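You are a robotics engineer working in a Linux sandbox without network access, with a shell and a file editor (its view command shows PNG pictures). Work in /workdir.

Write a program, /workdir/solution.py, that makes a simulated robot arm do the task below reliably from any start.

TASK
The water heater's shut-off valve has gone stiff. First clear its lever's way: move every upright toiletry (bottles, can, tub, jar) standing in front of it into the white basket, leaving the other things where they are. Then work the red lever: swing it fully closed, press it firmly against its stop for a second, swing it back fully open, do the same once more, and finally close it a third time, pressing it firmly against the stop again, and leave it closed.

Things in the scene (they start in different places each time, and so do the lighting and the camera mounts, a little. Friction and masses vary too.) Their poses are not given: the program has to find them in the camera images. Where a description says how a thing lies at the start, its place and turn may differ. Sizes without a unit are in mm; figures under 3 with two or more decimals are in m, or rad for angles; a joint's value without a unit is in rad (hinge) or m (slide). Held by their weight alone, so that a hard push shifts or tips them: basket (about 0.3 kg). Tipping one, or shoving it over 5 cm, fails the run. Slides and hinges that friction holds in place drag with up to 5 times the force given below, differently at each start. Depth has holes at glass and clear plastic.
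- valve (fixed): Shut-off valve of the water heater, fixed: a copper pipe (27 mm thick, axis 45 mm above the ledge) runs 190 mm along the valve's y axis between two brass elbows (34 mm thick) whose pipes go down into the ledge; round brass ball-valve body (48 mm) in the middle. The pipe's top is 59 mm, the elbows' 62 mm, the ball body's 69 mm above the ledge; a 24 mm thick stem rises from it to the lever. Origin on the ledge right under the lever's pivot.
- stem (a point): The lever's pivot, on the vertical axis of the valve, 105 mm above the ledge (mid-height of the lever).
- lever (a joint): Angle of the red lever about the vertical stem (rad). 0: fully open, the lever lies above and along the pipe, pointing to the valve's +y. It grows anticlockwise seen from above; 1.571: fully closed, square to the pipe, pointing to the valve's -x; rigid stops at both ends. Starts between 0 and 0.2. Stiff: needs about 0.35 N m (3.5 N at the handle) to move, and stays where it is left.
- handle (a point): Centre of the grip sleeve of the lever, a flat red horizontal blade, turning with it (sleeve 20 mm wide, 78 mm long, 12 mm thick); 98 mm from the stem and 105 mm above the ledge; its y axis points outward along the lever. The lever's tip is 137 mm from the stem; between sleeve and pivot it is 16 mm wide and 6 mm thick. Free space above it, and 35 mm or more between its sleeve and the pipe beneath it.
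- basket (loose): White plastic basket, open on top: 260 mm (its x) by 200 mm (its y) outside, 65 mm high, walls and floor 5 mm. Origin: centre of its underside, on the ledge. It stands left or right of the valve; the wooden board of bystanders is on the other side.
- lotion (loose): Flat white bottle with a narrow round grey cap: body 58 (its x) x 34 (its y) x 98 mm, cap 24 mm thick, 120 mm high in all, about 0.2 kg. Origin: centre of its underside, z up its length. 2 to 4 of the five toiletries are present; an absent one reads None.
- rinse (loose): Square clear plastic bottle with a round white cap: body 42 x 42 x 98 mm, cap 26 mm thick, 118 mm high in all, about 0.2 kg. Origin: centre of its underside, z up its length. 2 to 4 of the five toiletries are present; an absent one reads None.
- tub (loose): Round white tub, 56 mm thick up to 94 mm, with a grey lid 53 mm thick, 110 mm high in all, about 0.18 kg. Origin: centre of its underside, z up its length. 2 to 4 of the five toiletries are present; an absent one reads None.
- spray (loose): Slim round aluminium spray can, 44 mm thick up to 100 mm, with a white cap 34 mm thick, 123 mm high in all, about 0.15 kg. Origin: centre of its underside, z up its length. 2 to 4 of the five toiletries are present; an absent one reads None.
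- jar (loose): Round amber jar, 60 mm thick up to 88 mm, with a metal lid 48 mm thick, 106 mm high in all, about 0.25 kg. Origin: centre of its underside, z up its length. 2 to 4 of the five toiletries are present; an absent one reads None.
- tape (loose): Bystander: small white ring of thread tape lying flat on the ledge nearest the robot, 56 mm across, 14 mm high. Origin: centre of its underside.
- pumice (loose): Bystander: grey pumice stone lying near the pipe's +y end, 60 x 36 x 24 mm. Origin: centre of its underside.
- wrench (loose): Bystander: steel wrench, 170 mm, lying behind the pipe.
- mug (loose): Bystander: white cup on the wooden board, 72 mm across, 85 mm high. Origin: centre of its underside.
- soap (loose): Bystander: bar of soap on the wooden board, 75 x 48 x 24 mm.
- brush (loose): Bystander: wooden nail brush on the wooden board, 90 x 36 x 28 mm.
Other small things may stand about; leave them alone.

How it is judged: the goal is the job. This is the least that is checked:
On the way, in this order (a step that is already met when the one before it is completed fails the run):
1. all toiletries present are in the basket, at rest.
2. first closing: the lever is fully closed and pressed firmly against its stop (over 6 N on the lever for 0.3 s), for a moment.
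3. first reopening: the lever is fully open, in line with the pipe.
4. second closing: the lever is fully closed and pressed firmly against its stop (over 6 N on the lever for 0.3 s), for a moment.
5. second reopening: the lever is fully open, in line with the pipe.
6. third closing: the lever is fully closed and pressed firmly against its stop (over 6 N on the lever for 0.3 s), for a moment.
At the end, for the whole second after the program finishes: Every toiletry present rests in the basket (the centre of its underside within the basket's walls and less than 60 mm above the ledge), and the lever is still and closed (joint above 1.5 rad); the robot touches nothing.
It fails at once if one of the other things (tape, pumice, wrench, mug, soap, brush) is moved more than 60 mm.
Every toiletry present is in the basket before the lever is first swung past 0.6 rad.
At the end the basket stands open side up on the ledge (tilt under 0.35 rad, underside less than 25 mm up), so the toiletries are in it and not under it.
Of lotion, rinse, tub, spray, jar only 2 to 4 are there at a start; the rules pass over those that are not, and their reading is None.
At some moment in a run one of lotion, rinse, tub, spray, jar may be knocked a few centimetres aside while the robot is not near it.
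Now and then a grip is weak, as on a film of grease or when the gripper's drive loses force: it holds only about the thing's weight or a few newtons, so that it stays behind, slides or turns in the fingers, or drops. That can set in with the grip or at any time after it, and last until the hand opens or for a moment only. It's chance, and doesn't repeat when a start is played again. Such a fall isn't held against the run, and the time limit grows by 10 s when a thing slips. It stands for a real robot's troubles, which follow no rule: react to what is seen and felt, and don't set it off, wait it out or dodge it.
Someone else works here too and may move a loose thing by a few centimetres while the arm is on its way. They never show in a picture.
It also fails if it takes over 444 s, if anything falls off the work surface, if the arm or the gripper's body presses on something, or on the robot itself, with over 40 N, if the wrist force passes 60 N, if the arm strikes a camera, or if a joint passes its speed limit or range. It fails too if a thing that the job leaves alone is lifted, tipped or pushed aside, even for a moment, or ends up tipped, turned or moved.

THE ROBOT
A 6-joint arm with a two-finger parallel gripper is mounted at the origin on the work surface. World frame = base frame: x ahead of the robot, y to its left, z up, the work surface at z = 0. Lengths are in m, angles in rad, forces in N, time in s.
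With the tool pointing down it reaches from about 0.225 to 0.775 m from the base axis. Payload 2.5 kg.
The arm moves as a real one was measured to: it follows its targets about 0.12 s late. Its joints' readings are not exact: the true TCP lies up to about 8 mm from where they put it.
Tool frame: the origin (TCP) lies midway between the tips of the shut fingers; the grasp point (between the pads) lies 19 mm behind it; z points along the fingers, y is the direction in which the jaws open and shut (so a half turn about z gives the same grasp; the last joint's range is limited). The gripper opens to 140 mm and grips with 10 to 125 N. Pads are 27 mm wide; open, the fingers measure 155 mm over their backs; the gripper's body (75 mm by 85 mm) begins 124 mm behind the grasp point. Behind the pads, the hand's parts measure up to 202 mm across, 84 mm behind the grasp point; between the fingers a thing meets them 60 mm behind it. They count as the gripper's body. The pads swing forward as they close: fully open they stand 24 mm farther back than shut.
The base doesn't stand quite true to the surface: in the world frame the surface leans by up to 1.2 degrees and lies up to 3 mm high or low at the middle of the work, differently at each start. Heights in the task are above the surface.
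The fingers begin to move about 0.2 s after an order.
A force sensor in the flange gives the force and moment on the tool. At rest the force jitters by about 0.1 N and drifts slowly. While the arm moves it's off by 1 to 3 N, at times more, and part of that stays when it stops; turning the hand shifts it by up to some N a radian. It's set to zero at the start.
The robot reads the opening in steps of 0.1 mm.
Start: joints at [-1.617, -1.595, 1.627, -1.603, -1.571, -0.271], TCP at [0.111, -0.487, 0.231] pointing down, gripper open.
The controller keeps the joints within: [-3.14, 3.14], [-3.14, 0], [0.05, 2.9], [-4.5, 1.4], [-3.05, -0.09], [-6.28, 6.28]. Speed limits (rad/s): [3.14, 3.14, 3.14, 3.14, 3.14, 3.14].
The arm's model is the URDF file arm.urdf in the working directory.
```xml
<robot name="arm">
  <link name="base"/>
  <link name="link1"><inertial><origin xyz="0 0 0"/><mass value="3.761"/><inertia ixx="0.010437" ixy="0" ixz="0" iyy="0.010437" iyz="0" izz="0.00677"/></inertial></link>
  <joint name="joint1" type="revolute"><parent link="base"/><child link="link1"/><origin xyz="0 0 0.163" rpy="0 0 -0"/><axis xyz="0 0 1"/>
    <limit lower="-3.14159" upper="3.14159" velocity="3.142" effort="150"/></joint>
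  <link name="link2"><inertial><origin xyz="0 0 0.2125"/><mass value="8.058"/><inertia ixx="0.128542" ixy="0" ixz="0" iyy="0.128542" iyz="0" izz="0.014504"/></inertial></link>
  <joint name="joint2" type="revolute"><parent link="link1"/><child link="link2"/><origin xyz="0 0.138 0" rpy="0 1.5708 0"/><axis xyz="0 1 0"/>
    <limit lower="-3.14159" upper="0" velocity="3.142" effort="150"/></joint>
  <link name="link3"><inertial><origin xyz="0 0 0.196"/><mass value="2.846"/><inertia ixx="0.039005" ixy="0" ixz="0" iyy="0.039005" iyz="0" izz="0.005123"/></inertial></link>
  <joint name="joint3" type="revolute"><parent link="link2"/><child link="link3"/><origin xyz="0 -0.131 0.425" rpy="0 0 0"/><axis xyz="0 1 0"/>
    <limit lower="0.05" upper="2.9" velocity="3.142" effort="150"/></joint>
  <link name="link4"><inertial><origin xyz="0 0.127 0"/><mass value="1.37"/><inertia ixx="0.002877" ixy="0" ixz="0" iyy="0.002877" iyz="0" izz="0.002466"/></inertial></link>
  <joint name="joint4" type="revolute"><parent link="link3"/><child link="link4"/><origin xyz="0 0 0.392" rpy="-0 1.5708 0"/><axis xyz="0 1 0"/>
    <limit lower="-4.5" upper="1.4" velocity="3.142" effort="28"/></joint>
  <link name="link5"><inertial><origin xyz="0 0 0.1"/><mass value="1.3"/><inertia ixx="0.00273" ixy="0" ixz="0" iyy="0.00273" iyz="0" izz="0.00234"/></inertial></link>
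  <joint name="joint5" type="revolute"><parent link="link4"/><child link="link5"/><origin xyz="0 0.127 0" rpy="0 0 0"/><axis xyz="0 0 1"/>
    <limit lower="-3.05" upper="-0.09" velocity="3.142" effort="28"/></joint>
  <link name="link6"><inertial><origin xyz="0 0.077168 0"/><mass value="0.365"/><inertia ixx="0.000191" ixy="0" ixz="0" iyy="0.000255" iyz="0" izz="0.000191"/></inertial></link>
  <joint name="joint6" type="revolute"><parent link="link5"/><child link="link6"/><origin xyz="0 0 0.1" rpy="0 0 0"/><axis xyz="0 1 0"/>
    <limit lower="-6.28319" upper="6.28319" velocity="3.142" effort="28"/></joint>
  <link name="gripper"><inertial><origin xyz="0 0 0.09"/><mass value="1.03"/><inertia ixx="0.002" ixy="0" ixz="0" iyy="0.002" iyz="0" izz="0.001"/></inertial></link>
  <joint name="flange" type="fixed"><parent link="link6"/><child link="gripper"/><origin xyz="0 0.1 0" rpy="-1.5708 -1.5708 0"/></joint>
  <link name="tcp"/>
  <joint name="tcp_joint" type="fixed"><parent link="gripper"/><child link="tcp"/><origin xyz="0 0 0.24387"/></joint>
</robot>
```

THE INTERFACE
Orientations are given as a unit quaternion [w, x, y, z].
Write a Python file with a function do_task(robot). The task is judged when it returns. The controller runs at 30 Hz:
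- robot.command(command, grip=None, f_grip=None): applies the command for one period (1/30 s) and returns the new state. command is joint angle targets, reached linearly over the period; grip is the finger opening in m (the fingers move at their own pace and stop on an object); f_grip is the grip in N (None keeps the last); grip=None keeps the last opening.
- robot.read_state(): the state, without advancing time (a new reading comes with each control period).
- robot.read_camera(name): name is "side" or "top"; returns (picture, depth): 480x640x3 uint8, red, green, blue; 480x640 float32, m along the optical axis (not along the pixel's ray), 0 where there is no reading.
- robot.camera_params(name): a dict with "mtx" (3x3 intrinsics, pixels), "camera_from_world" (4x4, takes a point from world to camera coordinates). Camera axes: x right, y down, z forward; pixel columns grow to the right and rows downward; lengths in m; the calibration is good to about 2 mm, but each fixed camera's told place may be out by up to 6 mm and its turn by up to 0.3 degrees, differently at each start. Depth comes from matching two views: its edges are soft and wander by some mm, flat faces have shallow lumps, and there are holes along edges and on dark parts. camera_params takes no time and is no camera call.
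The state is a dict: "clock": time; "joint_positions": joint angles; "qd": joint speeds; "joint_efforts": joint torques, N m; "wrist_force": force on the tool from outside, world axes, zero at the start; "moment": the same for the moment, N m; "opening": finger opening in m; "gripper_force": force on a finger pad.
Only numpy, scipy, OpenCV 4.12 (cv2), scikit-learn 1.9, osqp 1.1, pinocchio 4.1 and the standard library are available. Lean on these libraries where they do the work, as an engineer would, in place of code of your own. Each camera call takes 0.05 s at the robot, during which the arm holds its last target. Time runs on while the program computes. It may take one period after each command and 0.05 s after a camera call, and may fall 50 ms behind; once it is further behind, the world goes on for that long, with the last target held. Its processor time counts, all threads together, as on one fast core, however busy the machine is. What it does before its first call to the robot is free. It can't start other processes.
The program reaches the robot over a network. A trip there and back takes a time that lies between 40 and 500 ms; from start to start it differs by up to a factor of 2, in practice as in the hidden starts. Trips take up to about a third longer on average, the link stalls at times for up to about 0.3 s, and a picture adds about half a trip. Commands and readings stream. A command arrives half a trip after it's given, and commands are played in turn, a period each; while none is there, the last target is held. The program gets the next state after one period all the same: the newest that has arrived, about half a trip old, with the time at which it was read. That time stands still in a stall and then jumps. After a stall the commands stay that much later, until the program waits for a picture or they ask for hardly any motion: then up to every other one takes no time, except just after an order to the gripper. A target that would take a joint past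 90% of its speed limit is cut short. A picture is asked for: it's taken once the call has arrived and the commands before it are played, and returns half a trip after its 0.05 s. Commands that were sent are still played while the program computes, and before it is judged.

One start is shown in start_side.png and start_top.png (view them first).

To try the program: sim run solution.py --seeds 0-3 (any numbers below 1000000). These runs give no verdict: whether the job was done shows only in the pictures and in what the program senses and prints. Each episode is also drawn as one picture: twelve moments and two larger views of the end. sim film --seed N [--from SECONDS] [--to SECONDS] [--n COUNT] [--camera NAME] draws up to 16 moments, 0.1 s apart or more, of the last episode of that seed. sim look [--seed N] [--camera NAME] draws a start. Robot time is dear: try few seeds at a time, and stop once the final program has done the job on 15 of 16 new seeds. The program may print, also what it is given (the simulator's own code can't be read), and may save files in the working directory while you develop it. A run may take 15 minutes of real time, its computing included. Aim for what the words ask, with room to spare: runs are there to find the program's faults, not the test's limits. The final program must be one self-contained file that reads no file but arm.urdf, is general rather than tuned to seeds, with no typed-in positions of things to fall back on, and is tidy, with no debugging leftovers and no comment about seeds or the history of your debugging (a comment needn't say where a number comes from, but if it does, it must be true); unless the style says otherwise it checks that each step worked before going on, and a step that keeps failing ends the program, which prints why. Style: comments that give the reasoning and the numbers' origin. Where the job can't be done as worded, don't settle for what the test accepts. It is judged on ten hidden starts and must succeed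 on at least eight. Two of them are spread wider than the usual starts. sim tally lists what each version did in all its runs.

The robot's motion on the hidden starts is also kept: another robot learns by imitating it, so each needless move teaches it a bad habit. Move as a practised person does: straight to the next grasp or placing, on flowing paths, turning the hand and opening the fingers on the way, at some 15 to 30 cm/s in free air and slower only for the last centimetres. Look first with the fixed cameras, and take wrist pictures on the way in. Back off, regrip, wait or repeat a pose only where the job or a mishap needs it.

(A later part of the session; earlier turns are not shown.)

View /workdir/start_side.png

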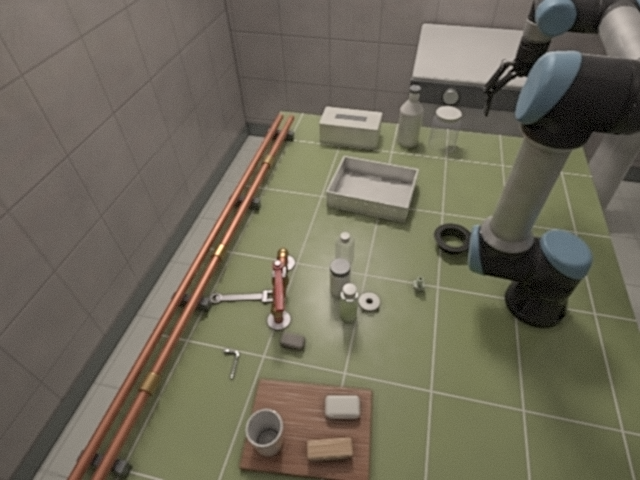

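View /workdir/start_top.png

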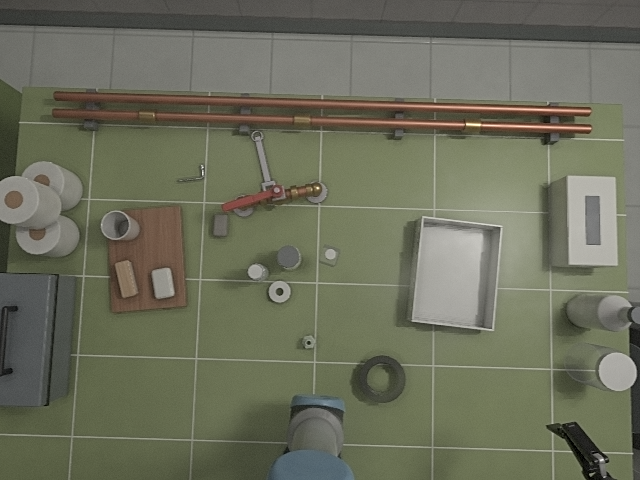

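```bash
cd /workdir; sed -n 1,620p solution.py | grep -n -E '^(def|class|    def)' | wc -l; sed -n 85,330p solution.py
```

```bash
cd /workdir; sed -n 330,760p solution.py
```

```bash
cd /workdir; sed -n 760,1210p solution.py
```

```text
66
        parents = np.resize(best, 40)
        noise = RNG.standard_normal((len(parents), 6)) * np.r_[shift, turn] * 0.7 ** k
        new_rotations = Rotation.from_rotvec(noise[:, 3:]).as_matrix() @ rotations[parents]
        new_places = places[parents] + noise[:, :3]
        scores = np.r_[scores[best], score(new_rotations, new_places)]
        rotations = np.concatenate([rotations[best], new_rotations])
        places = np.concatenate([places[best], new_places])
    best = np.argmax(scores)
    return rotations[best], places[best], scores[best]


# ---------------------------------------------------------------- shapes

def prism_surface(size, is_round, z_low, z_high):
    """Samples of an upright cylinder or box, about 7 mm apart: rows of point, normal, area."""
    def centres(low, high):
        count = max(2, round((high - low) / 0.007))
        return low + (np.arange(count) + 0.5) * (high - low) / count, (high - low) / count

    (xs, dx), (ys, dy) = (centres(-s / 2, s / 2) for s in size)
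    zs, dz = centres(z_low, z_high)
    ends = grid(xs, ys)
    if is_round:
        ends = ends[np.hypot(ends[:, 0], ends[:, 1]) < size[0] / 2]
        arcs, step = centres(0, np.pi * size[0])
        outline = [(heading(a) * size[0] / 2, heading(a), step) for a in 2 * arcs / size[0]]
    else:
        outline = [((x, s * size[1] / 2, 0), (0, s, 0), dx) for x in xs for s in (-1, 1)]
        outline += [((s * size[0] / 2, y, 0), (s, 0, 0), dy) for y in ys for s in (-1, 1)]
    rows = [(p[0], p[1], z, *normal, width * dz) for p, normal, width in outline for z in zs]
    rows += [(x, y, z, 0, 0, s, dx * dy) for x, y, _ in ends for z, s in ((z_low, -1), (z_high, 1))]
    return np.array(rows)


class Shape:
    """A toiletry: a body with a round cap. The origin is the body's centre, z up its length."""

    def __init__(self, name, size, is_round, body_height, cap, height, clear):
        self.name, self.size, self.is_round, self.cap = name, np.array(size), is_round, cap
        self.half, self.top = body_height / 2, height - body_height / 2
        body = prism_surface(size, is_round, -self.half, self.half)
        body = body[(body[:, 5] < 1) | (np.hypot(body[:, 0], body[:, 1]) > cap / 2)]
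        lid = prism_surface((cap, cap), True, self.half, self.top)
        lid = lid[lid[:, 5] > -1]
        rows = np.vstack([body, lid]).astype(np.float32)
        self.points, self.normals, self.areas = rows[:, :3], rows[:, 3:6], rows[:, 6]
        self.clear = (np.arange(len(rows)) < len(body)) & clear

    def standing(self):
        """Upright rotations, close enough together for a fit to start from."""
        return rot_z(np.arange(1 if self.is_round else 6) * np.pi / 6)

    def lying(self):
        """Rotations on its side: any direction, and a box on either kind of face."""
        rolls = (0,) if self.size[0] == self.size[1] else (0, 90)
        angles = [(roll, 90, yaw) for roll in rolls for yaw in range(0, 360, 30)]
        return Rotation.from_euler("zyz", angles, degrees=True).as_matrix()


SHAPES = [
    Shape("lotion", (0.058, 0.034), False, 0.098, 0.024, 0.120, clear=False),
    Shape("rinse", (0.042, 0.042), False, 0.098, 0.026, 0.118, clear=True),
    Shape("tub", (0.056, 0.056), True, 0.094, 0.053, 0.110, clear=False),
    Shape("spray", (0.044, 0.044), True, 0.100, 0.034, 0.123, clear=False),
    Shape("jar", (0.060, 0.060), True, 0.088, 0.048, 0.106, clear=True),
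]


@dataclass(eq=False)
class Thing:
    shape: Shape
    rotation: np.ndarray
    centre: np.ndarray
    lost: bool = False
    tries: int = 0

    @property
    def upright(self):
        return self.rotation[2, 2] > 0.95

    def surface(self):
        return self.shape.points @ self.rotation.T + self.centre

    def distance(self, points):
        """Distance of points from the body, taken as reaching to the top of the cap."""
        local = (points - self.centre) @ self.rotation
        x, y, z = local[..., 0], local[..., 1], local[..., 2]
        half_x, half_y = self.shape.size / 2
        outside = [np.hypot(x, y) - half_x] if self.shape.is_round else [
            abs(x) - half_x, abs(y) - half_y]
        outside.append(np.maximum(z - self.shape.top, -z - self.shape.half))
        return np.sqrt(sum(np.maximum(d, 0) ** 2 for d in outside))


RIM_POINTS = np.array([(x, y, BASKET_RIM) for x, y, z, *normal, _ in prism_surface(
    2 * BASKET_HALF - BASKET_WALL, False, -1e-3, 1e-3) if z > 0 and normal[2] == 0])


@dataclass
class Basket:
    rotation: np.ndarray
    centre: np.ndarray

    def depth_inside(self, points):
        """How far points lie inside the middle of the walls, seen from above."""
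        local = (points - self.centre) @ self.rotation
        half_x, half_y = BASKET_HALF - BASKET_WALL / 2
        return np.minimum(half_x - abs(local[..., 0]), half_y - abs(local[..., 1]))

    def rim(self):
        return RIM_POINTS @ self.rotation.T + self.centre

    def holds(self, thing):
        """Centre and underside are within the walls, and the underside is well below the rim."""
        underside = thing.centre - thing.rotation[:, 2] * thing.shape.half
        inside = self.depth_inside(np.array([thing.centre, underside])).min()
        return inside > 0 and underside[2] < BASKET_RIM - 0.012


@dataclass
class Valve:
    pivot: np.ndarray  # on the ledge
    open_bearing: float
    angle: float  # of the lever, from open


class LedgeMap:
    """The ledge from above as a raster of 4 mm cells, holding the highest point in each."""
    CELL, CELLS = 0.004, 500  # 2 m square about the robot's base

    def __init__(self, points):
        self.values = np.zeros((self.CELLS, self.CELLS), np.float32)
        np.maximum.at(self.values, self.index(points), points[:, 2])

    def index(self, points):
        return tuple(np.clip(points[..., k] / self.CELL + self.CELLS / 2, 0, self.CELLS - 1)
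                     .astype(int) for k in (0, 1))

    def at(self, points):
        return self.values[self.index(points)]


# ---------------------------------------------------------------- seeing

# The right shape in the right pose matches at 0.45 to 0.95, least for small caps seen from above.
GOOD_MATCH, POOR_MATCH = 0.45, 0.3
WRIST_RADIUS = 0.036  # the 75 mm body, less the rounding that soft depth gives it


def dilate(mask, size):
    return cv2.dilate(mask.astype(np.uint8), np.ones((size, size), np.uint8)) > 0


def levelling(plane):
    """The ledge frame's pose for a plane (x slope, y slope, height at the middle of the reach)."""
    middle = np.array([np.mean(REACH), 0, 0])
    rotation = pin.exp3(np.array([plane[1], -plane[0], 0]))
    return pin.SE3(rotation, middle + plane[2] * UP - rotation @ middle)


class Camera:
    def __init__(self, robot, name):
        self.robot, self.name = robot, name
        params = robot.camera_params(name)
        self.mtx = np.array(params["mtx"])
        self.pose = pin.SE3(np.array(params["camera_from_world"])).inverse()
        rows, columns = np.mgrid[:480, :640]
        pixels = np.stack([columns, rows, np.ones_like(rows)], -1)
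        self.rays = (pixels @ np.linalg.inv(self.mtx).T).astype(np.float32)

    def look(self):
        return View(self, *self.robot.read_camera(self.name))

    def level(self, view):
        """Fit the ledge, take the camera's pose into the ledge frame and return the plane."""
        points = view.points[::4, ::4][view.valid[::4, ::4]]
        reach = np.hypot(points[:, 0], points[:, 1])
        # Lean and calibration together keep the ledge within 30 mm of z = 0.
        points = points[(abs(points[:, 2]) < 0.03) & (reach < REACH[1]) & (points[:, 0] > REACH[0])]
        terms = np.c_[points[:, 0] - np.mean(REACH), points[:, 1], np.ones(len(points))]
        on_ledge = np.ones(len(points), bool)
        for tolerance in (0.010, 0.006, 0.004, 0.004):
            plane = np.linalg.lstsq(terms[on_ledge], points[on_ledge, 2], rcond=None)[0]
            on_ledge = abs(points[:, 2] - terms @ plane) < tolerance
        self.pose = levelling(plane).inverse() * self.pose
        view.unproject()
        return plane


class View:
    """One picture, with each pixel's point in the ledge frame."""

    def __init__(self, camera, picture, depth):
        self.camera, self.picture, self.depth = camera, picture, depth
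        self.valid = depth > 0
        self.nearest = cv2.erode(np.where(self.valid, depth, np.inf), np.ones((3, 3), np.uint8))
        self.unproject()

    def unproject(self):
        pose = self.camera.pose
        self.eye = pose.translation.astype(np.float32)
        self.rays = cv2.transform(self.camera.rays, pose.rotation)
        self.points = self.rays * self.depth[..., None] + self.eye
        self.height = np.where(self.valid, self.points[..., 2], 0)
        self.projection = (self.camera.mtx @ pose.rotation.T).astype(np.float32)
        # The arm hides things, and so does the fringe of holes and mixed depths around it.
        self.hidden = dilate(self.height > TALLEST + 0.02, 7)
        self.free = ~self.hidden  # pixels that may count as evidence for a toiletry

    def between(self, low, high):
        return (self.height > low) & (self.height < high) & self.valid & ~self.hidden

    def on_plane(self, mask, height):
        """Where the pixels' rays cross a height: sharper than depth, whose edges wander."""
        rays = self.rays[mask]
        return self.eye + rays * ((height - self.eye[2]) / rays[:, 2:])

    def silhouette(self, points):
        """The pixels that a convex body covers, with its soft edge."""
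        image = (points - self.eye) @ self.projection.T
        hull = cv2.convexHull(np.rint(image[:, :2] / image[:, 2:]).astype(np.int32))
        return dilate(cv2.fillConvexPoly(np.zeros(self.depth.shape, np.uint8), hull, 1), 7)

    def evidence(self, shape, rotations, centres, every=1):
        """For each pose: the area that agrees less the area that contradicts, the area in
        sight, and the area facing the camera."""
        rotations, centres = rotations.astype(np.float32), centres.astype(np.float32)
        points, normals, clear = shape.points[::every], shape.normals[::every], shape.clear[::every]
        to_eye = np.einsum("nji,nj->ni", rotations, self.eye - centres)
        to_eye /= np.linalg.norm(to_eye, axis=1, keepdims=True) ** 3  # areas as the camera sees them
        area = np.maximum(to_eye @ normals.T, 0) * shape.areas[::every] * every
        image = self.projection @ (rotations @ points.T + (centres - self.eye)[..., None])
        column, row = (np.rint(image[:, k] / image[:, 2]).astype(np.int32) for k in (0, 1))
        framed = (column >= 0) & (column < 640) & (row >= 0) & (row < 480)
        pixel = np.where(framed, row * 640 + column, 0)
        depth = self.depth.take(pixel)
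        hole, beyond = depth == 0, depth - image[:, 2]
        # Depth is good to about 7 mm near edges. A reading well short of the surface means that
        # something stands before it, and one well beyond that it is not there. Clear bodies
        # read as holes, so any reading behind one contradicts it; on others a hole says nothing.
        in_sight = framed & ~self.hidden.take(pixel) & np.where(hole, clear, beyond > -0.02)
        agrees = np.where(clear, hole, np.exp(-0.5 * (beyond / 0.007) ** 2)) * self.free.take(pixel)
        gone = self.nearest.take(pixel) - image[:, 2] > 0.015  # a pixel's grace for soft edges
        contradicts = ~hole & np.where(clear, beyond > -0.010, gone)
        seen = area * in_sight
        return (seen * (agrees - contradicts)).sum(1), seen.sum(1), area.sum(1)
```

```text
        return (seen * (agrees - contradicts)).sum(1), seen.sum(1), area.sum(1)


def fit(shape, views, rotations, centres, tumbled=False):
    """Fit a shape from the given starting poses: returns the Thing and its score."""
    def score(rotations, centres, every=1):
        sunk = np.maximum(-0.002 - centres[:, 2] - (rotations[:, 2] @ shape.points[::5].T).min(1), 0)
        # Each mm below the ledge costs about a tenth of a good fit's score.
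        return sum(view.evidence(shape, rotations, centres, every)[0] for view in views) - 0.4 * sunk

    if len(centres) > 60:  # sift many starts on a fifth of the samples
        best = np.argsort(-score(rotations, centres, 5))[:60]
        rotations, centres = rotations[best], centres[best]
    if tumbled:
        scatter = ((0.008, 0.008, 0.005), (0.2, 0.2, 0.2), 10)
    else:
        scatter = ((0.005, 0.005, 0), (0, 0, 0.2), 6)
    rotation, centre, value = best_pose(score, rotations, centres, *scatter)
    return Thing(shape, rotation, centre), value


def match(thing, views):
    """How well the part in sight agrees with the pictures (1 at best), and how much is in sight."""
    net, seen, facing = sum(np.ravel(view.evidence(
        thing.shape, thing.rotation[None], thing.centre[None])) for view in views)
    return net / max(seen, 1e-6), seen / facing


def red_pixels(view):
    """The lever: red with as much blue as green, unlike copper and wood, and near its height."""
    red, green, blue = cv2.split(view.picture.astype(np.float32))
    mask = (red > 1.45 * green) & (green - blue < 0.25 * (red - green))
    return mask & dilate(mask & view.between(LEVER_HEIGHT - 0.015, LEVER_HEIGHT + 0.02), 7)


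def find_nut(top, guess):
    """The pivot, on the ledge: the grey nut within the lever's red hub, 30 mm across."""
    around = top.silhouette(guess + grid((-0.02, 0.02), (-0.02, 0.02)))
    points = top.on_plane(around, LEVER_HEIGHT + 0.012)[:, :2]
    red, green, _ = top.picture[around].astype(float).T
    greyness = np.clip(green / (red + 1) - 0.65, 1e-3, 0.3)
    centre = guess[:2]
    for _ in range(5):
        centre = np.average(points, axis=0,
                            weights=greyness * (np.linalg.norm(points - centre, axis=1) < 0.011))
    return np.r_[centre, 0]


def find_valve(top):
    """The lever leads to the pivot, and the half of the pipe that it leaves bare gives 'open'."""
    red = red_pixels(top)
    count, labels, stats, _ = cv2.connectedComponentsWithStats(dilate(red, 9).astype(np.uint8))
    if count < 2:
        raise GiveUp("the red lever is not to be seen")
    lever = top.on_plane(red & (labels == 1 + np.argmax(stats[1:, cv2.CC_STAT_AREA])),
                         LEVER_HEIGHT + SLEEVE_THICKNESS / 4)
    middle = lever.mean(0)
    axis = np.linalg.svd(lever - middle, full_matrices=False)[2][0]
    colour = top.picture.astype(np.float32)
    warm = (colour[..., 0] > 1.08 * colour[..., 1]) & (colour[..., 0] > 1.3 * colour[..., 2])
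    metal = top.on_plane(warm & dilate(top.between(PIPE_AXIS, 0.075), 5), PIPE_AXIS)
    options = []
    for outward in (axis, -axis):
        tip = np.percentile((lever - middle) @ outward, 99.5)
        pivot = find_nut(top, middle + outward * (tip - LEVER_LENGTH))
        local = (metal - pivot) @ rot_z(bearing(outward))
        # From the ball body to the elbow, and as far aside as a lever at 0.2 rad puts it.
        pipe = local[(local[:, 0] < -0.03) & (local[:, 0] > -0.095) & (abs(local[:, 1]) < 0.04)]
        options.append((pivot, outward, pipe))
    pivot, outward, pipe = max(options, key=lambda option: len(option[2]))
    if len(pipe) < 50:
        raise GiveUp("no pipe is to be seen beside the red lever")
    open_bearing = bearing(outward) + bearing(-pipe.mean(0))
    return Valve(pivot, open_bearing, wrap(bearing(middle - pivot) - open_bearing))


def lever_angle(view, valve):
    """The lever's angle from open, or None if its sleeve is out of sight."""
    points = view.points[red_pixels(view) & view.between(0.09, 0.125)] - valve.pivot
    radius = np.hypot(points[:, 0], points[:, 1])
    sleeve = points[(radius > 0.05) & (radius < LEVER_LENGTH + 0.01)]
    return wrap(bearing(np.median(sleeve, axis=0)) - valve.open_bearing) if len(sleeve) > 15 else None


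def basket_score(view):
    """A function that scores basket poses: about the share of the rim with a wall under it."""
    walls = LedgeMap(view.points[view.between(0.03, BASKET_RIM + 0.008)])
    occupied = walls.values > 0
    # The sharp term centres the rim on the walls; the broad one leads there from afar.
    sharp = np.minimum(1.5 * cv2.GaussianBlur(occupied.astype(np.float32), (0, 0), 1.5), 1)
    distance = cv2.distanceTransform((~occupied).astype(np.uint8), cv2.DIST_L2, 3) * walls.CELL
    walls.values = (sharp + np.maximum(1 - distance / 0.035, 0)) / 2

    def score(rotations, centres):
        return walls.at(RIM_POINTS[::3] @ rotations.transpose(0, 2, 1) + centres[:, None]).mean(1)

    return score


def fit_basket(score, rotations, centres):
    rotation, centre, value = best_pose(score, rotations, centres, (0.012, 0.012, 0), (0, 0, 0.08), 10)
    return Basket(rotation, centre), value


def find_basket(top):
    places = grid(np.arange(REACH[0], REACH[1], 0.02), np.arange(-REACH[1], REACH[1], 0.02))
    places = places[np.linalg.norm(places, axis=1) < REACH[1] + 0.05]
    turns = rot_z(np.arange(0, np.pi, np.pi / 16))
    basket, value = fit_basket(basket_score(top), *combine(turns, places))
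    if value < 0.7:
        raise GiveUp("the basket is not to be seen")
    return basket


def find_toiletries(top, side, valve):
    """Try each shape on each lid-high blob before the valve, and give each blob its best one.

    The cameras disagree by some mm, so each is fitted by itself: returns (top, side) pairs.
    """
    local = (top.points - valve.pivot) @ rot_z(valve.open_bearing)
    # 0.35 m is well over twice the lever's length, and short of the clutter at the ledge's ends.
    before = (local[..., 1] > 0) & (np.hypot(local[..., 0], local[..., 1]) < 0.35)
    lids = top.between(0.095, TALLEST + 0.015) & before & ~dilate(red_pixels(top), 9)
    count, labels, stats, _ = cv2.connectedComponentsWithStats(lids.astype(np.uint8))
    pairs, scores = {}, np.zeros((count, len(SHAPES)))
    for blob in range(1, count):
        if stats[blob, cv2.CC_STAT_AREA] < 25:  # the smallest cap covers about 80 pixels
            continue
        place = top.points[labels == blob].mean(0) * [1, 1, 0]
        around = place + grid(*[(-0.01, 0, 0.01)] * 2)
        for kind, shape in enumerate(SHAPES):
            above, score = fit(shape, [top], *combine(shape.standing(), [place + shape.half * UP]))
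            aside, more = fit(shape, [side], *combine([above.rotation], around + shape.half * UP))
            pairs[blob, kind] = above, aside
            if (match(above, [top])[0] + match(aside, [side])[0]) / 2 > GOOD_MATCH:
                scores[blob, kind] = score + more
    chosen = zip(*linear_sum_assignment(scores, maximize=True))
    return [pairs[key] for key in chosen if scores[key] > 0]


def wrist_offset(view, tcp):
    """How far, horizontally, the wrist is seen to be from the vertical through tcp."""
    local = view.points[view.valid & view.hidden] - tcp
    # The coupling and last link form a plain cylinder here (measured with the side camera).
    ring = local[(local[:, 2] > 0.225) & (local[:, 2] < 0.295)][:, :2]
    ring = ring[abs(np.linalg.norm(ring, axis=1) - WRIST_RADIUS) < 0.025]
    if len(ring) < 150:
        return None
    return least_squares(lambda centre: np.linalg.norm(ring - centre, axis=1) - WRIST_RADIUS,
                         np.zeros(2), loss="cauchy", f_scale=0.002, x_scale=0.005).x


class Scene:
    """What is known of the ledge, kept up to date from every picture."""

    def __init__(self, robot):
        self.top, self.side = Camera(robot, "top"), Camera(robot, "side")
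        views = top, side = self.top.look(), self.side.look()
        plane = (self.top.level(top) + self.side.level(side)) / 2
        self.valve, self.basket = find_valve(top), find_basket(top)
        pairs = find_toiletries(top, side, self.valve)
        if len(pairs) < 2:
            raise GiveUp(f"{len(pairs)} toiletries found before the valve, of at least 2")
        # The top camera defines the ledge frame, and the side camera is shifted to agree.
        shift = np.mean([above.centre - aside.centre for above, aside in pairs], axis=0)
        self.side.pose = pin.SE3(np.eye(3), shift) * self.side.pose
        side.unproject()
        # The base is best guessed midway between the two. The ledge's height is known better
        # (3 mm) than a camera's (6 mm and more), so the measured one counts for only a third.
        self.ledge = levelling(plane * [1, 1, 1 / 3]) * pin.SE3(np.eye(3), -shift / 2)
        self.things = [fit(t.shape, views, t.rotation[None], t.centre[None])[0] for t, _ in pairs]
        self.old_holes = {view.camera: dilate(~view.valid & ~self.covered(view), 3) for view in views}
        self.clutter = self.clutter_in(top)
        self.clutter_map = LedgeMap(self.clutter)
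        self.clutter_map.values = cv2.dilate(self.clutter_map.values, np.ones((5, 5), np.uint8))

    def covered(self, view):
        """The pixels of the toiletries and the basket."""
        rim = self.basket.rim()
        bodies = [np.vstack([rim, rim * [1, 1, 0]])] + [t.surface() for t in self.things]
        return np.any([view.silhouette(body) for body in bodies], axis=0)

    def clutter_in(self, top):
        """Points on all else that rises from the ledge: the valve and what is to be left alone."""
        _, labels = cv2.connectedComponents(top.hidden.astype(np.uint8))
        arm = np.isin(labels, np.unique(labels[top.height > 0.35]))  # nothing else is that tall
        height = cv2.medianBlur(top.height, 5)  # takes the 2 mm noise well below the 14 mm tape
        points = top.points[(height > 0.008) & top.valid & ~arm & ~self.covered(top)]
        return thin_out(points, 0.005)

    def obstacles(self, but):
        """Points on everything but the given thing."""
        others = [thin_out(t.surface(), 0.005) for t in self.things if t is not but and not t.lost]
        return np.vstack([self.clutter, self.basket.rim(), *others])

    def inside(self):
        return [thing for thing in self.things if not thing.lost and self.basket.holds(thing)]

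    def outside(self):
        return [thing for thing in self.things if thing not in self.inside()]

    def update(self, views, held=None):
        """Follow the basket and the toiletries, any of which may have been moved or knocked.

        Returns True if something has changed.
        """
        basket_moved = self.follow_basket(views[0])
        free = [thing for thing in self.things if thing is not held]
        doubtful = [thing for thing in free if not self.confirm(thing, views)]
        known = [thing for thing in free if thing not in doubtful]
        for thing in sorted(doubtful, key=lambda thing: thing.lost):  # the short searches first
            self.search(thing, views, known)
            if not thing.lost:
                known.append(thing)
        return basket_moved or bool(doubtful)

    def follow_basket(self, view):
        score, steps = basket_score(view), np.arange(-0.06, 0.061, 0.015)
        found, value = fit_basket(score, *combine(
            rot_z(np.array([-0.15, 0, 0.15])) @ self.basket.rotation,
            self.basket.centre + grid(steps, steps)))
        # A fresh fit gains up to 0.06 by noise alone, and about 0.35 for a move of 2 cm.
        moved = value > max(0.5, score(self.basket.rotation[None], self.basket.centre[None])[0] + 0.1)
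        if moved:
            self.basket = found
        return moved

    def confirm(self, thing, views):
        """True if the thing is where it was, or too much hidden to tell otherwise."""
        if thing.lost:
            return False
        quality, in_sight = match(thing, views)
        if in_sight < 0.3:
            return True
        found, _ = fit(thing.shape, views, thing.rotation[None], thing.centre[None], not thing.upright)
        new_quality = match(found, views)[0]
        if new_quality > POOR_MATCH and np.linalg.norm(found.centre - thing.centre) < 0.008:
            thing.centre = (thing.centre + found.centre) / 2
            return True
        # A partly hidden thing fits in a range of places; it counts as moved only for a clear gain.
        return quality > 0.7 and new_quality < quality + 0.1

    def search(self, thing, views, known):
        """Look for a thing, standing or fallen, among the pixels that nothing known explains."""
        seeds = []
        for view in views:
            raised = view.height > self.clutter_map.at(view.points) + 0.010
            wall = (abs(self.basket.depth_inside(view.points)) < 0.010) & (view.height < 0.075)
            reach = np.hypot(view.points[..., 0], view.points[..., 1])
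            raised &= (reach > 0.15) & (reach < 0.95)  # neither the robot's base nor the room
            view.free = np.where(view.valid, raised & ~wall, ~self.old_holes[view.camera])
            view.free &= ~view.hidden
            for other in known:
                mask = view.silhouette(other.surface())
                view.free[mask] &= view.valid[mask] & (other.distance(view.points[mask]) > 0.008)
            solid = cv2.erode(view.free.astype(np.uint8), np.ones((5, 5), np.uint8)) > 0
            seeds += [view.points[solid & view.valid], view.on_plane(solid & ~view.valid, 0.04)]
        seeds = thin_out(np.vstack(seeds + [thing.centre]), 0.012)
        # A knock moves a thing by a few cm, while a dropped one may roll anywhere.
        radius = 0.6 if thing.lost else 0.13
        seeds = near(seeds, thing.centre, radius)
        shape = thing.shape
        floor = BASKET_WALL * (self.basket.depth_inside(seeds) > 0)
        standing = combine(shape.standing(), np.c_[seeds[:, :2], floor + shape.half])
        rotations, centres = combine(shape.lying(), seeds)
        # Lying on the ledge, or on something else if the seed, taken for its top, is higher.
        half_height = (rotations[:, 2] @ shape.points[::5].T).max(1)
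        centres[:, 2] = np.maximum(centres[:, 2] - half_height, half_height)
        fits = [fit(shape, views, *standing), fit(shape, views, rotations, centres, tumbled=True)]
        fits = [(found, score) for found, score in fits
                if match(found, views)[0] > POOR_MATCH and match(found, views)[1] > 0.3]
        was_lost, thing.lost = thing.lost, True
        if fits:
            # A fallen pose has more freedom to fit with, so it has to win clearly.
            found, _ = max(fits, key=lambda pair: pair[1] * (1.2 if pair[0].upright else 1))
            # One camera can follow a fallen thing that rolls, but it takes two to place it anew.
            rolled = not was_lost and abs(found.rotation[:, 2] @ thing.rotation[:, 2]) > 0.95
            thing.rotation, thing.centre = found.rotation, found.centre
            thing.lost = not (len(views) > 1 or found.upright or rolled or self.basket.holds(found))
        for view in views:
            view.free = ~view.hidden


# ---------------------------------------------------------------- moving

SPEED, GENTLE_SPEED, ACCELERATION = 0.28, 0.08, 0.9
TURN_RADIUS = 0.15  # a radian of the hand's turn counts as this much path
HOVER = TALLEST + 0.017  # fingertips here pass over everything, with the arm's error to spare
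ARCH = HOVER + 0.045


def round_corners(points, radius):
    """A polyline with a quadratic Bezier curve in place of each corner."""
    path, t = [points[0]], np.linspace(0, 1, 25)[:, None]
    for k in range(1, len(points) - 1):
        ends = []
        for other in (k - 1, k + 1):
            leg = points[other] - points[k]
            share = 1.0 if other in (0, len(points) - 1) else 0.5  # inner legs serve two corners
            ends.append(points[k] + leg * min(share, radius / max(np.linalg.norm(leg), 1e-9)))
        path.extend((1 - t) ** 2 * ends[0] + 2 * t * (1 - t) * points[k] + t ** 2 * ends[1])
    return np.array(path + [points[-1]])


def timed(path, speed, gentle):
    """One point per period along a path, from rest to rest, and slow for its last `gentle` m."""
    along = np.r_[0, np.cumsum(np.linalg.norm(np.diff(path, axis=0), axis=1))]
    if along[-1] < 1e-5:
        return path[-1:]
    s = np.linspace(0, along[-1], 400)
    left = along[-1] - s
    speeds = np.sqrt(np.minimum.reduce([
        2 * ACCELERATION * s, 2 * ACCELERATION * left, np.full_like(s, speed ** 2),
        GENTLE_SPEED ** 2 + 2 * ACCELERATION * np.maximum(left - gentle, 0) + (gentle == 0)]))
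    times = np.r_[0, np.cumsum(2 * np.diff(s) / (speeds[1:] + speeds[:-1]))]
    # A running mean over five periods takes the jerk out of the changes of speed.
    s = np.interp(np.arange(-DT, times[-1] + 3 * DT, DT), times, s)
    s = uniform_filter1d(s, 5, mode="nearest")
    return np.stack([np.interp(s, along, column) for column in path.T], -1)


class Arm:
    """Moves the hand, square to the ledge. A pose is the TCP's x, y, z and the jaws' bearing."""
    DOWN = np.array([[0.0, 1, 0], [1, 0, 0], [0, 0, -1]])  # jaws opening along x
    METRIC = np.array([1, 1, 1, TURN_RADIUS])

    def __init__(self, robot, ledge):
        self.robot, self.ledge = robot, ledge
        self.model = pin.buildModelFromUrdf("arm.urdf")
        self.data, self.tcp = self.model.createData(), self.model.getFrameId("tcp")
        self.state = robot.read_state()
        self.joints = np.array(self.state["joint_positions"])
        self.opening, self.grip_force = self.state["opening"], GRIP_FORCE
        hand = ledge.inverse() * self.forward(self.joints)
        self.pose = np.r_[hand.translation, bearing(hand.rotation[:, 1])]
        # The hand starts square to the base, not the ledge; that tilt fades on the first move.
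        self.tilt = pin.log3(hand.rotation @ (rot_z(self.pose[3]) @ self.DOWN).T)
        self.sightings = 0

    def forward(self, joints):
        pin.framesForwardKinematics(self.model, self.data, joints)
        return self.data.oMf[self.tcp].copy()

    def step(self, pose):
        """Command one period."""
        self.pose, self.tilt = np.array(pose), 0.93 * self.tilt
        rotation = pin.exp3(self.tilt) @ rot_z(pose[3]) @ self.DOWN
        goal, joints = self.ledge * pin.SE3(rotation, self.pose[:3]), self.joints.copy()
        for _ in range(10):  # Newton's method from the last target, so the elbow never flips
            error = pin.log6(self.forward(joints).inverse() * goal).vector
            if abs(error).max() < 1e-6:
                break
            jacobian = pin.computeFrameJacobian(self.model, self.data, joints, self.tcp)
            joints += np.linalg.solve(jacobian, error)
        else:
            raise GiveUp(f"the arm cannot reach {np.round(pose[:3], 3)}")
        self.joints = joints
        self.state = self.robot.command(joints, grip=self.opening, f_grip=self.grip_force)

    def follow(self, poses, radius=0.05, speed=SPEED, gentle=0.0, stop=lambda: False):
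        """Flow through the poses. Brakes and returns False as soon as stop() is true."""
        path = round_corners(np.vstack([self.pose, poses]) * self.METRIC, radius)
        for pose in timed(path, speed, gentle) / self.METRIC:
            velocity = pose - self.pose
            self.step(pose)
            if stop():
                for share in (0.6, 0.3, 0.1):
                    self.step(self.pose + share * velocity)
                return False
        return True

    def fly_to(self, goal, opening):
        """Take the empty hand up clear of everything and over to goal, opening on the way."""
        def open_when_clear():
            if self.pose[2] > TALLEST + 0.01:
                self.opening = opening

        goal, via = np.array(goal), []
        if self.pose[2] < HOVER - 0.005:
            via.append(at_height(self.pose, ARCH))
        if np.linalg.norm((goal - self.pose)[:2]) > 0.1 and goal[2] < ARCH:
            via.append(at_height(goal, ARCH))
        self.follow(via + [goal], stop=open_when_clear)

    def wait(self, done, seconds):
        """Hold still until done() is true, for at most so long."""
        for _ in range(round(seconds / DT)):
            if done():
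                return True
            self.step(self.pose)
        return done()

    def settled_opening(self):
        """The opening once the fingers stand still, pressing on something or shut."""
        seen = {}

        def settled():
            clock, opening = self.state["clock"], self.state["opening"]
            seen[clock] = opening
            earlier = [width for time, width in seen.items() if time < clock - 0.09]
            stopped = self.state["gripper_force"] > 0.5 or opening < self.opening + 0.001
            return stopped and bool(earlier) and abs(opening - earlier[-1]) < 0.0003

        self.wait(settled, 2.5)
        return self.state["opening"]

    def force(self):
        return self.ledge.rotation.T @ self.state["wrist_force"]

    def calibrate(self, side):
        """Shift the ledge frame so that the hand is where the side camera sees it."""
        self.state = self.robot.read_state()
        tcp = self.ledge.actInv(self.forward(np.array(self.state["joint_positions"])).translation)
        offset = wrist_offset(side, tcp)
        if offset is not None and np.linalg.norm(offset) < 0.025:  # all stated errors together
            # A sighting scatters by 2 mm, so average, but keep up with the arm's changing error.
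            self.sightings += 1
            offset /= min(self.sightings, 3)
            self.ledge = self.ledge * pin.SE3(np.eye(3), -np.r_[offset, 0])
            self.pose[:2] += offset


def at_height(pose, z):
    return np.array([pose[0], pose[1], z, pose[3]])


# ---------------------------------------------------------------- picking and placing

# The heaviest toiletry weighs about 2.5 N, which either grip holds several times over. The light
# one lets a thing that touches down early slide in the pads well short of the wrist's limit.
GRIP_FORCE, LIGHT_GRIP = 18.0, 10.0
```

```text
GRIP_FORCE, LIGHT_GRIP = 18.0, 10.0
MAX_TRIES = 6
AMPLE_GAP, LEAST_GAP = 0.018, 0.002  # between the fingers and whatever they pass


class Slipped(Exception):
    """The thing has left the fingers."""


@dataclass
class Grasp:
    thing: Thing
    pose: np.ndarray
    width: float
    opening: float
    gap: float
    cost: float

    def overhang(self):
        """How far the thing reaches below the TCP."""
        return self.pose[2] - self.thing.surface()[:, 2].min()


def hand_gaps(poses, opening, points):
    """For each pose, the least distance of the points from the hand and the space in its jaws.

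    The profile is the stated pad, knuckle and body sizes, joined as the side camera shows them.
    """
    if len(points) == 0:
        return np.full(len(poses), np.inf)
    x, y, z = (points[None, :, k].astype(np.float32) - poses[:, k, None].astype(np.float32)
               for k in range(3))
    cos, sin = (f(poses[:, 3, None]).astype(np.float32) for f in (np.cos, np.sin))
    half_span = opening / 2 + 0.008 + 0.024 * np.clip(z / 0.09, 0, 1)
    half_width = 0.0135 + 0.030 * np.clip((z - 0.065) / 0.08, 0, 1)
    outside = (abs(x * cos + y * sin) - half_span, abs(y * cos - x * sin) - half_width, -z)
    return np.sqrt(sum(np.maximum(d, 0) ** 2 for d in outside).min(1))


def crowding(gaps, ample=AMPLE_GAP):
    """Cost of a gap: none when ample, rising as it closes, and forbidding when there is none."""
    return 4 * np.maximum(1 - gaps / ample, 0) ** 2 + 100 * (gaps < LEAST_GAP)


def pad_retreat(opening):
    """How far the fingertips stand behind the TCP: 24 mm when open, falling off as on an arc."""
    return 0.024 * (opening / MAX_OPENING) ** 2.2


def grasp_choices(thing):
    """Ways to take a thing from above: the jaws' bearing, and shifts of the hand with their cost."""
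    axis = thing.rotation[:, 2]
    if abs(axis[2]) > 0.8:  # standing: square to a face, and higher if that clears pipe or rim
        jaws = np.arange(0, np.pi, np.pi / 18) if thing.shape.is_round else (
            bearing(thing.rotation[:, 0]) + np.array([0, np.pi / 2]))
        return [(jaw, [(0 * UP, 0), (0.018 * UP, 1.0)]) for jaw in jaws]
    # Fallen: across its length, or by its ends if it has rolled up against something.
    along = bearing(axis)
    across = [(s * heading(along) + z * UP, 15 * abs(s) + 60 * z)
              for s in (0, -0.012, 0.012, -0.024, 0.024) for z in (0, 0.008)]
    middle = axis * [1, 1, 0] * (thing.shape.top - thing.shape.half) / 2
    endwise = [(middle + s * heading(along + np.pi / 2), 0.5 + 60 * abs(s)) for s in (0, -0.008, 0.008)]
    return [(along + np.pi / 2, across), (along, endwise)]


def plan_grasp(scene, thing, jaw_now):
    """The grasp with the most room about it, a narrow hold and the least turning of the hand."""
    surface, points = thing.surface(), near(scene.obstacles(thing), thing.centre, 0.17)
    grasps = []
    for jaw, shifts in grasp_choices(thing):
        turn, width = wrap(jaw - jaw_now, np.pi), np.ptp(surface @ heading(jaw))
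        if width > MAX_OPENING - 0.008:
            continue
        # Deep, for a long way to slide, but with the top 17 mm short of the palm (79 mm behind the
        # TCP). On a fallen thing the tips go below its centre, but stay 11 mm off the ledge.
        tips = max(thing.centre[2] - 0.012, 0.011)
        place = np.r_[thing.centre[:2], max(surface[:, 2].max() - 0.062, tips - pad_retreat(width))]
        poses = np.array([np.r_[place + shift, jaw_now + turn] for shift, _ in shifts])
        for slack, risk in ((0.032, 0), (0.022, 0.4), (0.014, 1.5)):
            opening = min(width + slack, MAX_OPENING)
            gaps = hand_gaps(poses + np.r_[pad_retreat(width) * UP, 0], opening, points)
            costs = crowding(gaps) + [cost for _, cost in shifts]
            costs += risk + 0.25 * abs(turn) + 20 * (width - thing.shape.size.min())
            k = np.argmin(costs)
            grasps.append(Grasp(thing, poses[k], width, opening, gaps[k], costs[k]))
    return min(grasps, key=lambda grasp: grasp.cost)


def plan_placing(scene, grasp, opening, stay_near=None):
    """The hand's pose for setting the thing down, and the thing as it will then stand.

    The basket's four quarters each take one thing with room for the fingers. The far ones are
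    filled first, so that nothing is carried over what is already there. A change of plan above
    the basket keeps near the place given.
    """
    thing, basket = grasp.thing, scene.basket
    local = grid(np.arange(-0.090, 0.091, 0.015), np.arange(-0.060, 0.061, 0.015))
    places = local @ basket.rotation.T + basket.centre
    preference = 20 * np.linalg.norm(abs(local[:, :2]) - [0.060, 0.045], axis=1)
    if stay_near is None:
        preference -= 2 * np.linalg.norm(places - thing.centre, axis=1)
    else:
        preference += 10 * np.linalg.norm((places - stay_near)[:, :2], axis=1)
    preference += 300 * np.maximum(np.linalg.norm(places, axis=1) - (REACH[1] - 0.015), 0)
    # An empty basket has room to spare, in case it is shifted after the last look.
    ample = 2 * AMPLE_GAP if thing.upright and not scene.inside() else AMPLE_GAP
    points = thin_out(near(scene.obstacles(thing), basket.centre, 0.22), 0.008)
    outline = cv2.convexHull((thing.surface() - thing.centre)[:, :2].astype(np.float32))[:, 0]
    outline = np.c_[outline, np.zeros(len(outline))]
    # Fallen things take more room. With none left on the floor, let go just above the others.
    for lift in (0, 0.025, 0.05, 0.07):
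        rise = BASKET_WALL + 0.001 + lift - thing.surface()[:, 2].min()
        centres, options = places + (thing.centre[2] + rise) * UP, []
        # Points above the thing's centre are in its way down, so they count as at its level.
        offsets = (points[None] - centres[:, None]).astype(np.float32)
        offsets[..., 2] = np.minimum(offsets[..., 2], 0)
        for turn in np.arange(-np.pi / 2, np.pi / 2, np.pi / 12):
            rotation = rot_z(turn)
            tcp = centres + rotation @ (grasp.pose[:3] - thing.centre)
            poses = np.c_[tcp, np.full(len(tcp), grasp.pose[3] + turn)]
            placed = Thing(thing.shape, rotation @ thing.rotation, np.zeros(3))
            to_wall = basket.depth_inside(centres[:, None] + outline @ rotation.T).min(1)
            gaps = np.minimum.reduce([hand_gaps(poses, opening, points), to_wall,
                                      placed.distance(offsets).min(1)])
            gaps -= 0.004  # the points are up to this far from the surfaces' nearest ones
            costs = crowding(gaps, ample) + preference + 0.25 * abs(turn)
            k = np.argmin(costs)
            options.append((costs[k], gaps[k], poses[k], Thing(thing.shape, placed.rotation, centres[k])))
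        _, gap, pose, placed = min(options, key=lambda option: option[0])
        if gap >= LEAST_GAP:
            return pose, placed
    raise GiveUp(f"no room in the basket for the {thing.shape.name}")


def carrying_height(scene, grasp, goal):
    """TCP height at which the thing clears all on its way, and the rim even if it slides down."""
    points, way = scene.obstacles(grasp.thing), (goal - grasp.pose)[:2]
    offsets = points[:, :2] - grasp.pose[:2]
    along = np.clip(offsets @ way / max(way @ way, 1e-6), 0, 1)
    beside = np.linalg.norm(offsets - along[:, None] * way, axis=1)
    highest = points[beside < (0.055 if grasp.thing.upright else 0.085), 2].max(initial=0)
    return grasp.overhang() + max(highest + 0.04, BASKET_RIM + 0.07)


def basket_height(scene, grasp):
    """TCP height at which the thing just clears the basket and all that is in it."""
    tops = [thing.surface()[:, 2].max() for thing in scene.inside()]
    return grasp.overhang() + max([BASKET_RIM] + tops) + 0.012


def look_from_hover(arm, scene):
    """The last look before going down: the side camera sees under the hand, and the hand."""
    side = scene.side.look()
    arm.calibrate(side)
    scene.update([side])
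    return side


def look_for_lost(arm, scene):
    """Draw the hand back out of both cameras' way, and further aside if that isn't enough."""
    for azimuth in (np.clip(bearing(arm.pose), -1.0, 0.6), -1.2, 0.9):
        arm.fly_to(np.r_[0.29 * heading(azimuth)[:2], ARCH + 0.02, arm.pose[3]], 0.08)
        for _ in range(2):  # a second pair of pictures, as it may still have been tumbling
            views = [scene.top.look(), scene.side.look()]
            scene.update(views)
            if not any(thing.lost for thing in scene.things):
                # Those left alone may have been moved too, and now the fingers go down to them.
                scene.clutter = thin_out(np.vstack([scene.clutter, scene.clutter_in(views[0])]), 0.005)
                return
    names = ", ".join(thing.shape.name for thing in scene.things if thing.lost)
    raise GiveUp(f"cannot find again: {names}")


def let_go(arm, opening):
    arm.opening = opening
    if not arm.wait(lambda: arm.state["opening"] > opening - 0.006, 2.5):
        raise GiveUp("the fingers do not open")


def pick(arm, scene, grasp):
    """Go to the thing, check it once more and grip it. Returns the grasp made, or None."""
    thing = grasp.thing
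    for _ in range(4):
        arm.fly_to(at_height(grasp.pose, max(HOVER, grasp.pose[2] + 0.09)), grasp.opening)
        before = thing.centre
        look_from_hover(arm, scene)
        if thing.lost or scene.basket.holds(thing):
            return None
        grasp = plan_grasp(scene, thing, arm.pose[3])
        # A fallen thing may be rolling: it has to be seen twice in the same place.
        if thing.upright or np.linalg.norm(thing.centre - before) < 0.008:
            break
    if grasp.gap < LEAST_GAP:
        print(f"no room for the fingers about the {thing.shape.name}")
        return None
    arm.opening, arm.grip_force = grasp.opening, GRIP_FORCE
    # Line up while the fingertips are still above everything, then straight down.
    aside = np.linalg.norm(((grasp.pose - arm.pose) * Arm.METRIC)[[0, 1, 3]])
    above = at_height(grasp.pose, arm.pose[2] - (0.015 if aside < 0.02 else 0))
    unloaded = arm.force()[2]
    if not arm.follow([above, grasp.pose], radius=0.015, speed=0.18, gentle=0.02,
                      stop=lambda: arm.force()[2] - unloaded > 10):
        print(f"the fingers met something on the way down to the {thing.shape.name}")
        thing.lost = True
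        return None
    # With the TCP this low, fingers that missed and shut all the way would run into the ledge.
    arm.opening = grasp.width - 0.016 if grasp.pose[2] < 0.006 else 0.0
    arm.step(arm.pose)
    scene.update([scene.top.look()], held=thing)  # the fingers close meanwhile
    width = arm.settled_opening()
    if abs(width - grasp.width) > 0.012:
        print(f"gripped {width * 1000:.0f} mm, not the {thing.shape.name}'s {grasp.width * 1000:.0f}")
        let_go(arm, grasp.opening)
        thing.lost = True
        return None
    grasp.width = width
    return grasp


def place(arm, scene, grasp):
    """Carry the gripped thing to the basket and set it down, minding the grip all the way."""
    thing, held = grasp.thing, grasp.width
    opening = min(held + 0.022, MAX_OPENING)

    def fingers_moved():
        return abs(arm.state["opening"] - held) > 0.0015

    def feel_grip():
        nonlocal held
        held = arm.settled_opening()
        if arm.state["gripper_force"] < 0.5 or held < 0.015:  # thinner than any cap
            raise Slipped

    def carry(end, height, **options):
        """Go to end by way of a height. If the fingers move, halt to feel what they still hold."""
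        above_end = np.linalg.norm((arm.pose - end)[:2]) < 0.004
        via = [] if above_end else [at_height(arm.pose, height), at_height(end, height)]
        if arm.follow(via + [end], stop=fingers_moved, **options):
            return True
        feel_grip()
        return False

    # The basket or something in it may be moved while the arm is on its way, so the last look
    # is from as low as leaves the thing free to go elsewhere.
    goal, placed = plan_placing(scene, grasp, opening)
    low = basket_height(scene, grasp)
    while not carry(at_height(goal, low), max(low, carrying_height(scene, grasp, goal))):
        pass
    if scene.update([scene.side.look()], held=thing):
        goal, placed = plan_placing(scene, grasp, opening, stay_near=placed.centre)
    arm.state = arm.robot.read_state()
    if fingers_moved():
        feel_grip()
    while True:
        if thing.upright and held < grasp.width - 0.002 and abs(held - thing.shape.cap) < 0.003:
            # It has slid down to its cap, so the fingertips have to stop above its shoulder.
            goal[2] = placed.centre[2] + thing.shape.half + 0.005
        # Were the thing to drop on the way down, shutting fingers would land on top of it before
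        # the news arrived. Told to close only a little further, they pass down its sides.
        arm.opening, arm.grip_force = held - 0.002, LIGHT_GRIP
        if carry(goal, max(arm.pose[2], basket_height(scene, grasp)), radius=0.02, gentle=0.02):
            break
    arm.opening = opening
    arm.step(arm.pose)
    thing.rotation, thing.centre = placed.rotation, placed.centre
    scene.update([scene.top.look()], held=thing)  # the fingers open meanwhile
    let_go(arm, opening)


def clear_toiletries(arm, scene):
    """Move the toiletries into the basket: fallen ones first, as they need most of its floor,
    then those that are easy to grasp and nearest to it."""
    while True:
        if any(thing.lost for thing in scene.things):
            look_for_lost(arm, scene)
        grasps = [plan_grasp(scene, thing, arm.pose[3]) for thing in scene.outside()]
        if not grasps:
            return
        grasp = min(grasps, key=lambda g: g.cost + 3 * g.thing.upright
                    + 8 * np.linalg.norm(g.thing.centre - scene.basket.centre))
        name = grasp.thing.shape.name
        grasp.thing.tries += 1
        if grasp.thing.tries > MAX_TRIES:
            raise GiveUp(f"the {name} is not in the basket after {MAX_TRIES} tries")
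        if np.linalg.norm(grasp.pose[:2]) > REACH[1] + 0.02 or np.linalg.norm(grasp.pose[:2]) < REACH[0]:
            raise GiveUp(f"the {name} is out of reach")
        grasp = pick(arm, scene, grasp)
        if grasp is None:
            continue
        try:
            place(arm, scene, grasp)
        except Slipped:
            print(f"the {name} slipped out")
            # Lost during the lift, it most likely still stands there, as the next look will show.
            grasp.thing.lost = np.linalg.norm((arm.pose - grasp.pose)[:2]) > 0.10


# ---------------------------------------------------------------- the lever

class Lever:
    """Works the lever with a finger on either side of its sleeve.

    The fingers leave it a few mm of play, so an error in the pivot's place only makes a pad slide
    along the sleeve, where a tight grip would strain the stiff arm against the fixed valve.
    """
    RADIUS = 0.105  # keeps the 27 mm pads well inside the sleeve (59 to 137 mm)
    TIPS = LEVER_HEIGHT - 0.020  # 14 mm below the sleeve and 23 mm above the elbow
    WIDE, NARROW = 0.055, 0.029
    PLAY = (NARROW - SLEEVE_WIDTH) / 2 / RADIUS  # the hand leads the lever by up to this angle
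    CLOSED = np.pi / 2
    # N/m, measured with a pad on the stop: from target to contact, and from target to joint readings.
    STIFFNESS, SERVO_STIFFNESS = 6500.0, 10000.0
    DELAY = 0.55  # from a command to its force reading: a round trip and the arm's lag
    FIRM, LIGHT = 15.0, 8.0  # on the stops, over and above the lever's drag

    def __init__(self, arm, scene):
        self.arm, self.scene, self.valve = arm, scene, scene.valve
        self.angle = self.valve.angle  # of the hand about the pivot, from open
        self.jaw = 0.0  # the jaws' bearing less that angle
        self.stops = {}  # by direction: the hand's angle that presses on that stop, once felt

    def pose(self, angle, z=TIPS):
        place = self.valve.pivot + self.RADIUS * heading(self.valve.open_bearing + angle)
        return np.r_[place[:2], z, self.jaw + angle]

    def hover(self):
        """Go above the handle and look: at the lever, and that its way is still clear."""
        across = self.valve.open_bearing + self.angle + np.pi / 2
        self.jaw = self.arm.pose[3] + wrap(across - self.arm.pose[3], np.pi) - self.angle
        self.arm.fly_to(self.pose(self.angle, HOVER), self.WIDE)
        seen = lever_angle(look_from_hover(self.arm, self.scene), self.valve)
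        if seen is not None and abs(seen - self.angle) > 0.08:  # beyond the picture's scatter
            self.angle = seen

    def engage(self):
        unloaded = self.arm.force()[2]
        self.stops = {}
        if not self.arm.follow([self.pose(self.angle, HOVER - 0.015), self.pose(self.angle)],
                               radius=0.015, speed=0.18, gentle=0.02,
                               stop=lambda: self.arm.force()[2] - unloaded > 10):
            return False
        self.arm.opening, self.arm.grip_force = self.NARROW, GRIP_FORCE
        return True

    def release(self, direction):
        """Ease off the stop while opening and rising."""
        self.angle -= direction * (self.PLAY + self.FIRM / self.STIFFNESS / self.RADIUS)
        self.arm.opening = self.WIDE
        self.arm.follow([self.pose(self.angle), self.pose(self.angle, ARCH)], radius=0.004)

    def read_bearing(self):
        """Where the joint readings put the hand, about the pivot."""
        joints = np.array(self.arm.state["joint_positions"])
        return bearing(self.arm.ledge.actInv(self.arm.forward(joints).translation) - self.valve.pivot)

    def resistance(self, direction):
        """The force against the hand along its circle."""
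        return -direction * self.arm.force() @ heading(self.read_bearing() + np.pi / 2)

    def stroke(self, direction):
        """Swing closed (+1) or open (-1) and press on the stop. True if the stop was felt there."""
        expected = (self.CLOSED if direction > 0 else 0) + direction * self.PLAY
        # The pictures place a stop to a few mm, so the first swing to it ends 7 mm short.
        end = self.stops.get(direction, expected - direction * 0.007 / self.RADIUS)
        forces = []

        def jammed():
            forces.append(self.resistance(direction))
            return np.linalg.norm(self.arm.force()) > 48  # the wrist's limit is 60 N

        arc = [self.pose(angle) for angle in np.linspace(self.angle, end, 60)]
        free = self.arm.follow(arc, radius=0, speed=0.24, gentle=0.015, stop=jammed)
        self.angle = self.arm.pose[3] - self.jaw
        if not free:
            return False
        # Readings lag, so the later ones are from mid-swing: the drag plus the sensor's offset.
        drag = np.median(forces[len(forces) * 2 // 3:])
        force, seconds = (self.FIRM, 1.0) if direction > 0 else (self.LIGHT, 0.0)
        if not self.press(direction, drag, force, seconds, direction in self.stops):
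            return False
        stop = wrap(self.read_bearing() - self.valve.open_bearing)
        self.stops[direction] = stop + direction * (drag + force) / self.SERVO_STIFFNESS / self.RADIUS
        return abs(stop - expected) < 0.15

    def press(self, direction, drag, force, seconds, touching):
        """Creep on to the stop and hold it with `force` above the drag, for so many seconds.

        The force is read late, so the travel that cannot have been felt yet is counted as if it
        had all gone into pressing (a Smith predictor). That bounds the overshoot, also in stalls.
        """
        arm, steps, stale, since = self.arm, [], 0, None
        for k in range(round(6 / DT)):
            felt = self.resistance(direction) - drag
            if felt < 0.6 * force:
                since = None
            elif since is None:
                since = arm.state["clock"]
            if since is not None and arm.state["clock"] - since >= seconds:
                return True
            window = round(self.DELAY / DT) + stale
            if touching and k < window:  # at a stop already learnt, whose force is yet to be read
                step = 0.0
            else:
                # Until contact, creep as fast as a total of `force` + 20 N allows.
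                aim = force if felt > 0.4 * force else force + max(20 - drag, 5)
                shortfall = (aim - felt) / self.STIFFNESS - sum(steps[-window:])
                step = np.clip(shortfall * DT / 0.15, -0.012 * DT, 0.012 * DT)
            steps.append(step)
            self.angle += direction * step / self.RADIUS
            clock = arm.state["clock"]
            arm.step(self.pose(self.angle))
            stale = stale + 1 if arm.state["clock"] == clock else 0
        return False


def do_job(robot):
    scene = Scene(robot)
    arm = Arm(robot, scene.ledge)
    lever = Lever(arm, scene)
    print("found:", ", ".join(thing.shape.name for thing in scene.things))
    while scene.outside():
        clear_toiletries(arm, scene)
        lever.hover()
    strokes = [+1, -1, +1, -1, +1]
    for _ in range(3):
        direction = 0
        if lever.engage():
            while strokes and lever.stroke(direction := strokes[0]):
                strokes.pop(0)
        lever.release(direction)
        side = scene.side.look()
        seen = lever_angle(side, scene.valve)
        if not strokes and (seen is None or seen > Lever.CLOSED - 0.15):
            scene.update([side])
            if scene.outside():
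                raise GiveUp("the valve is closed, but not all toiletries are seen in the basket")
            print("done: toiletries in the basket, valve closed three times and left closed")
            return
        print("the lever did not reach its stop; taking hold again")
        strokes = strokes or [+1]
        lever.hover()
    raise GiveUp("the lever cannot be brought to its stop")


def do_task(robot):
    try:
        do_job(robot)
    except GiveUp as reason:
        print("giving up:", reason)
```

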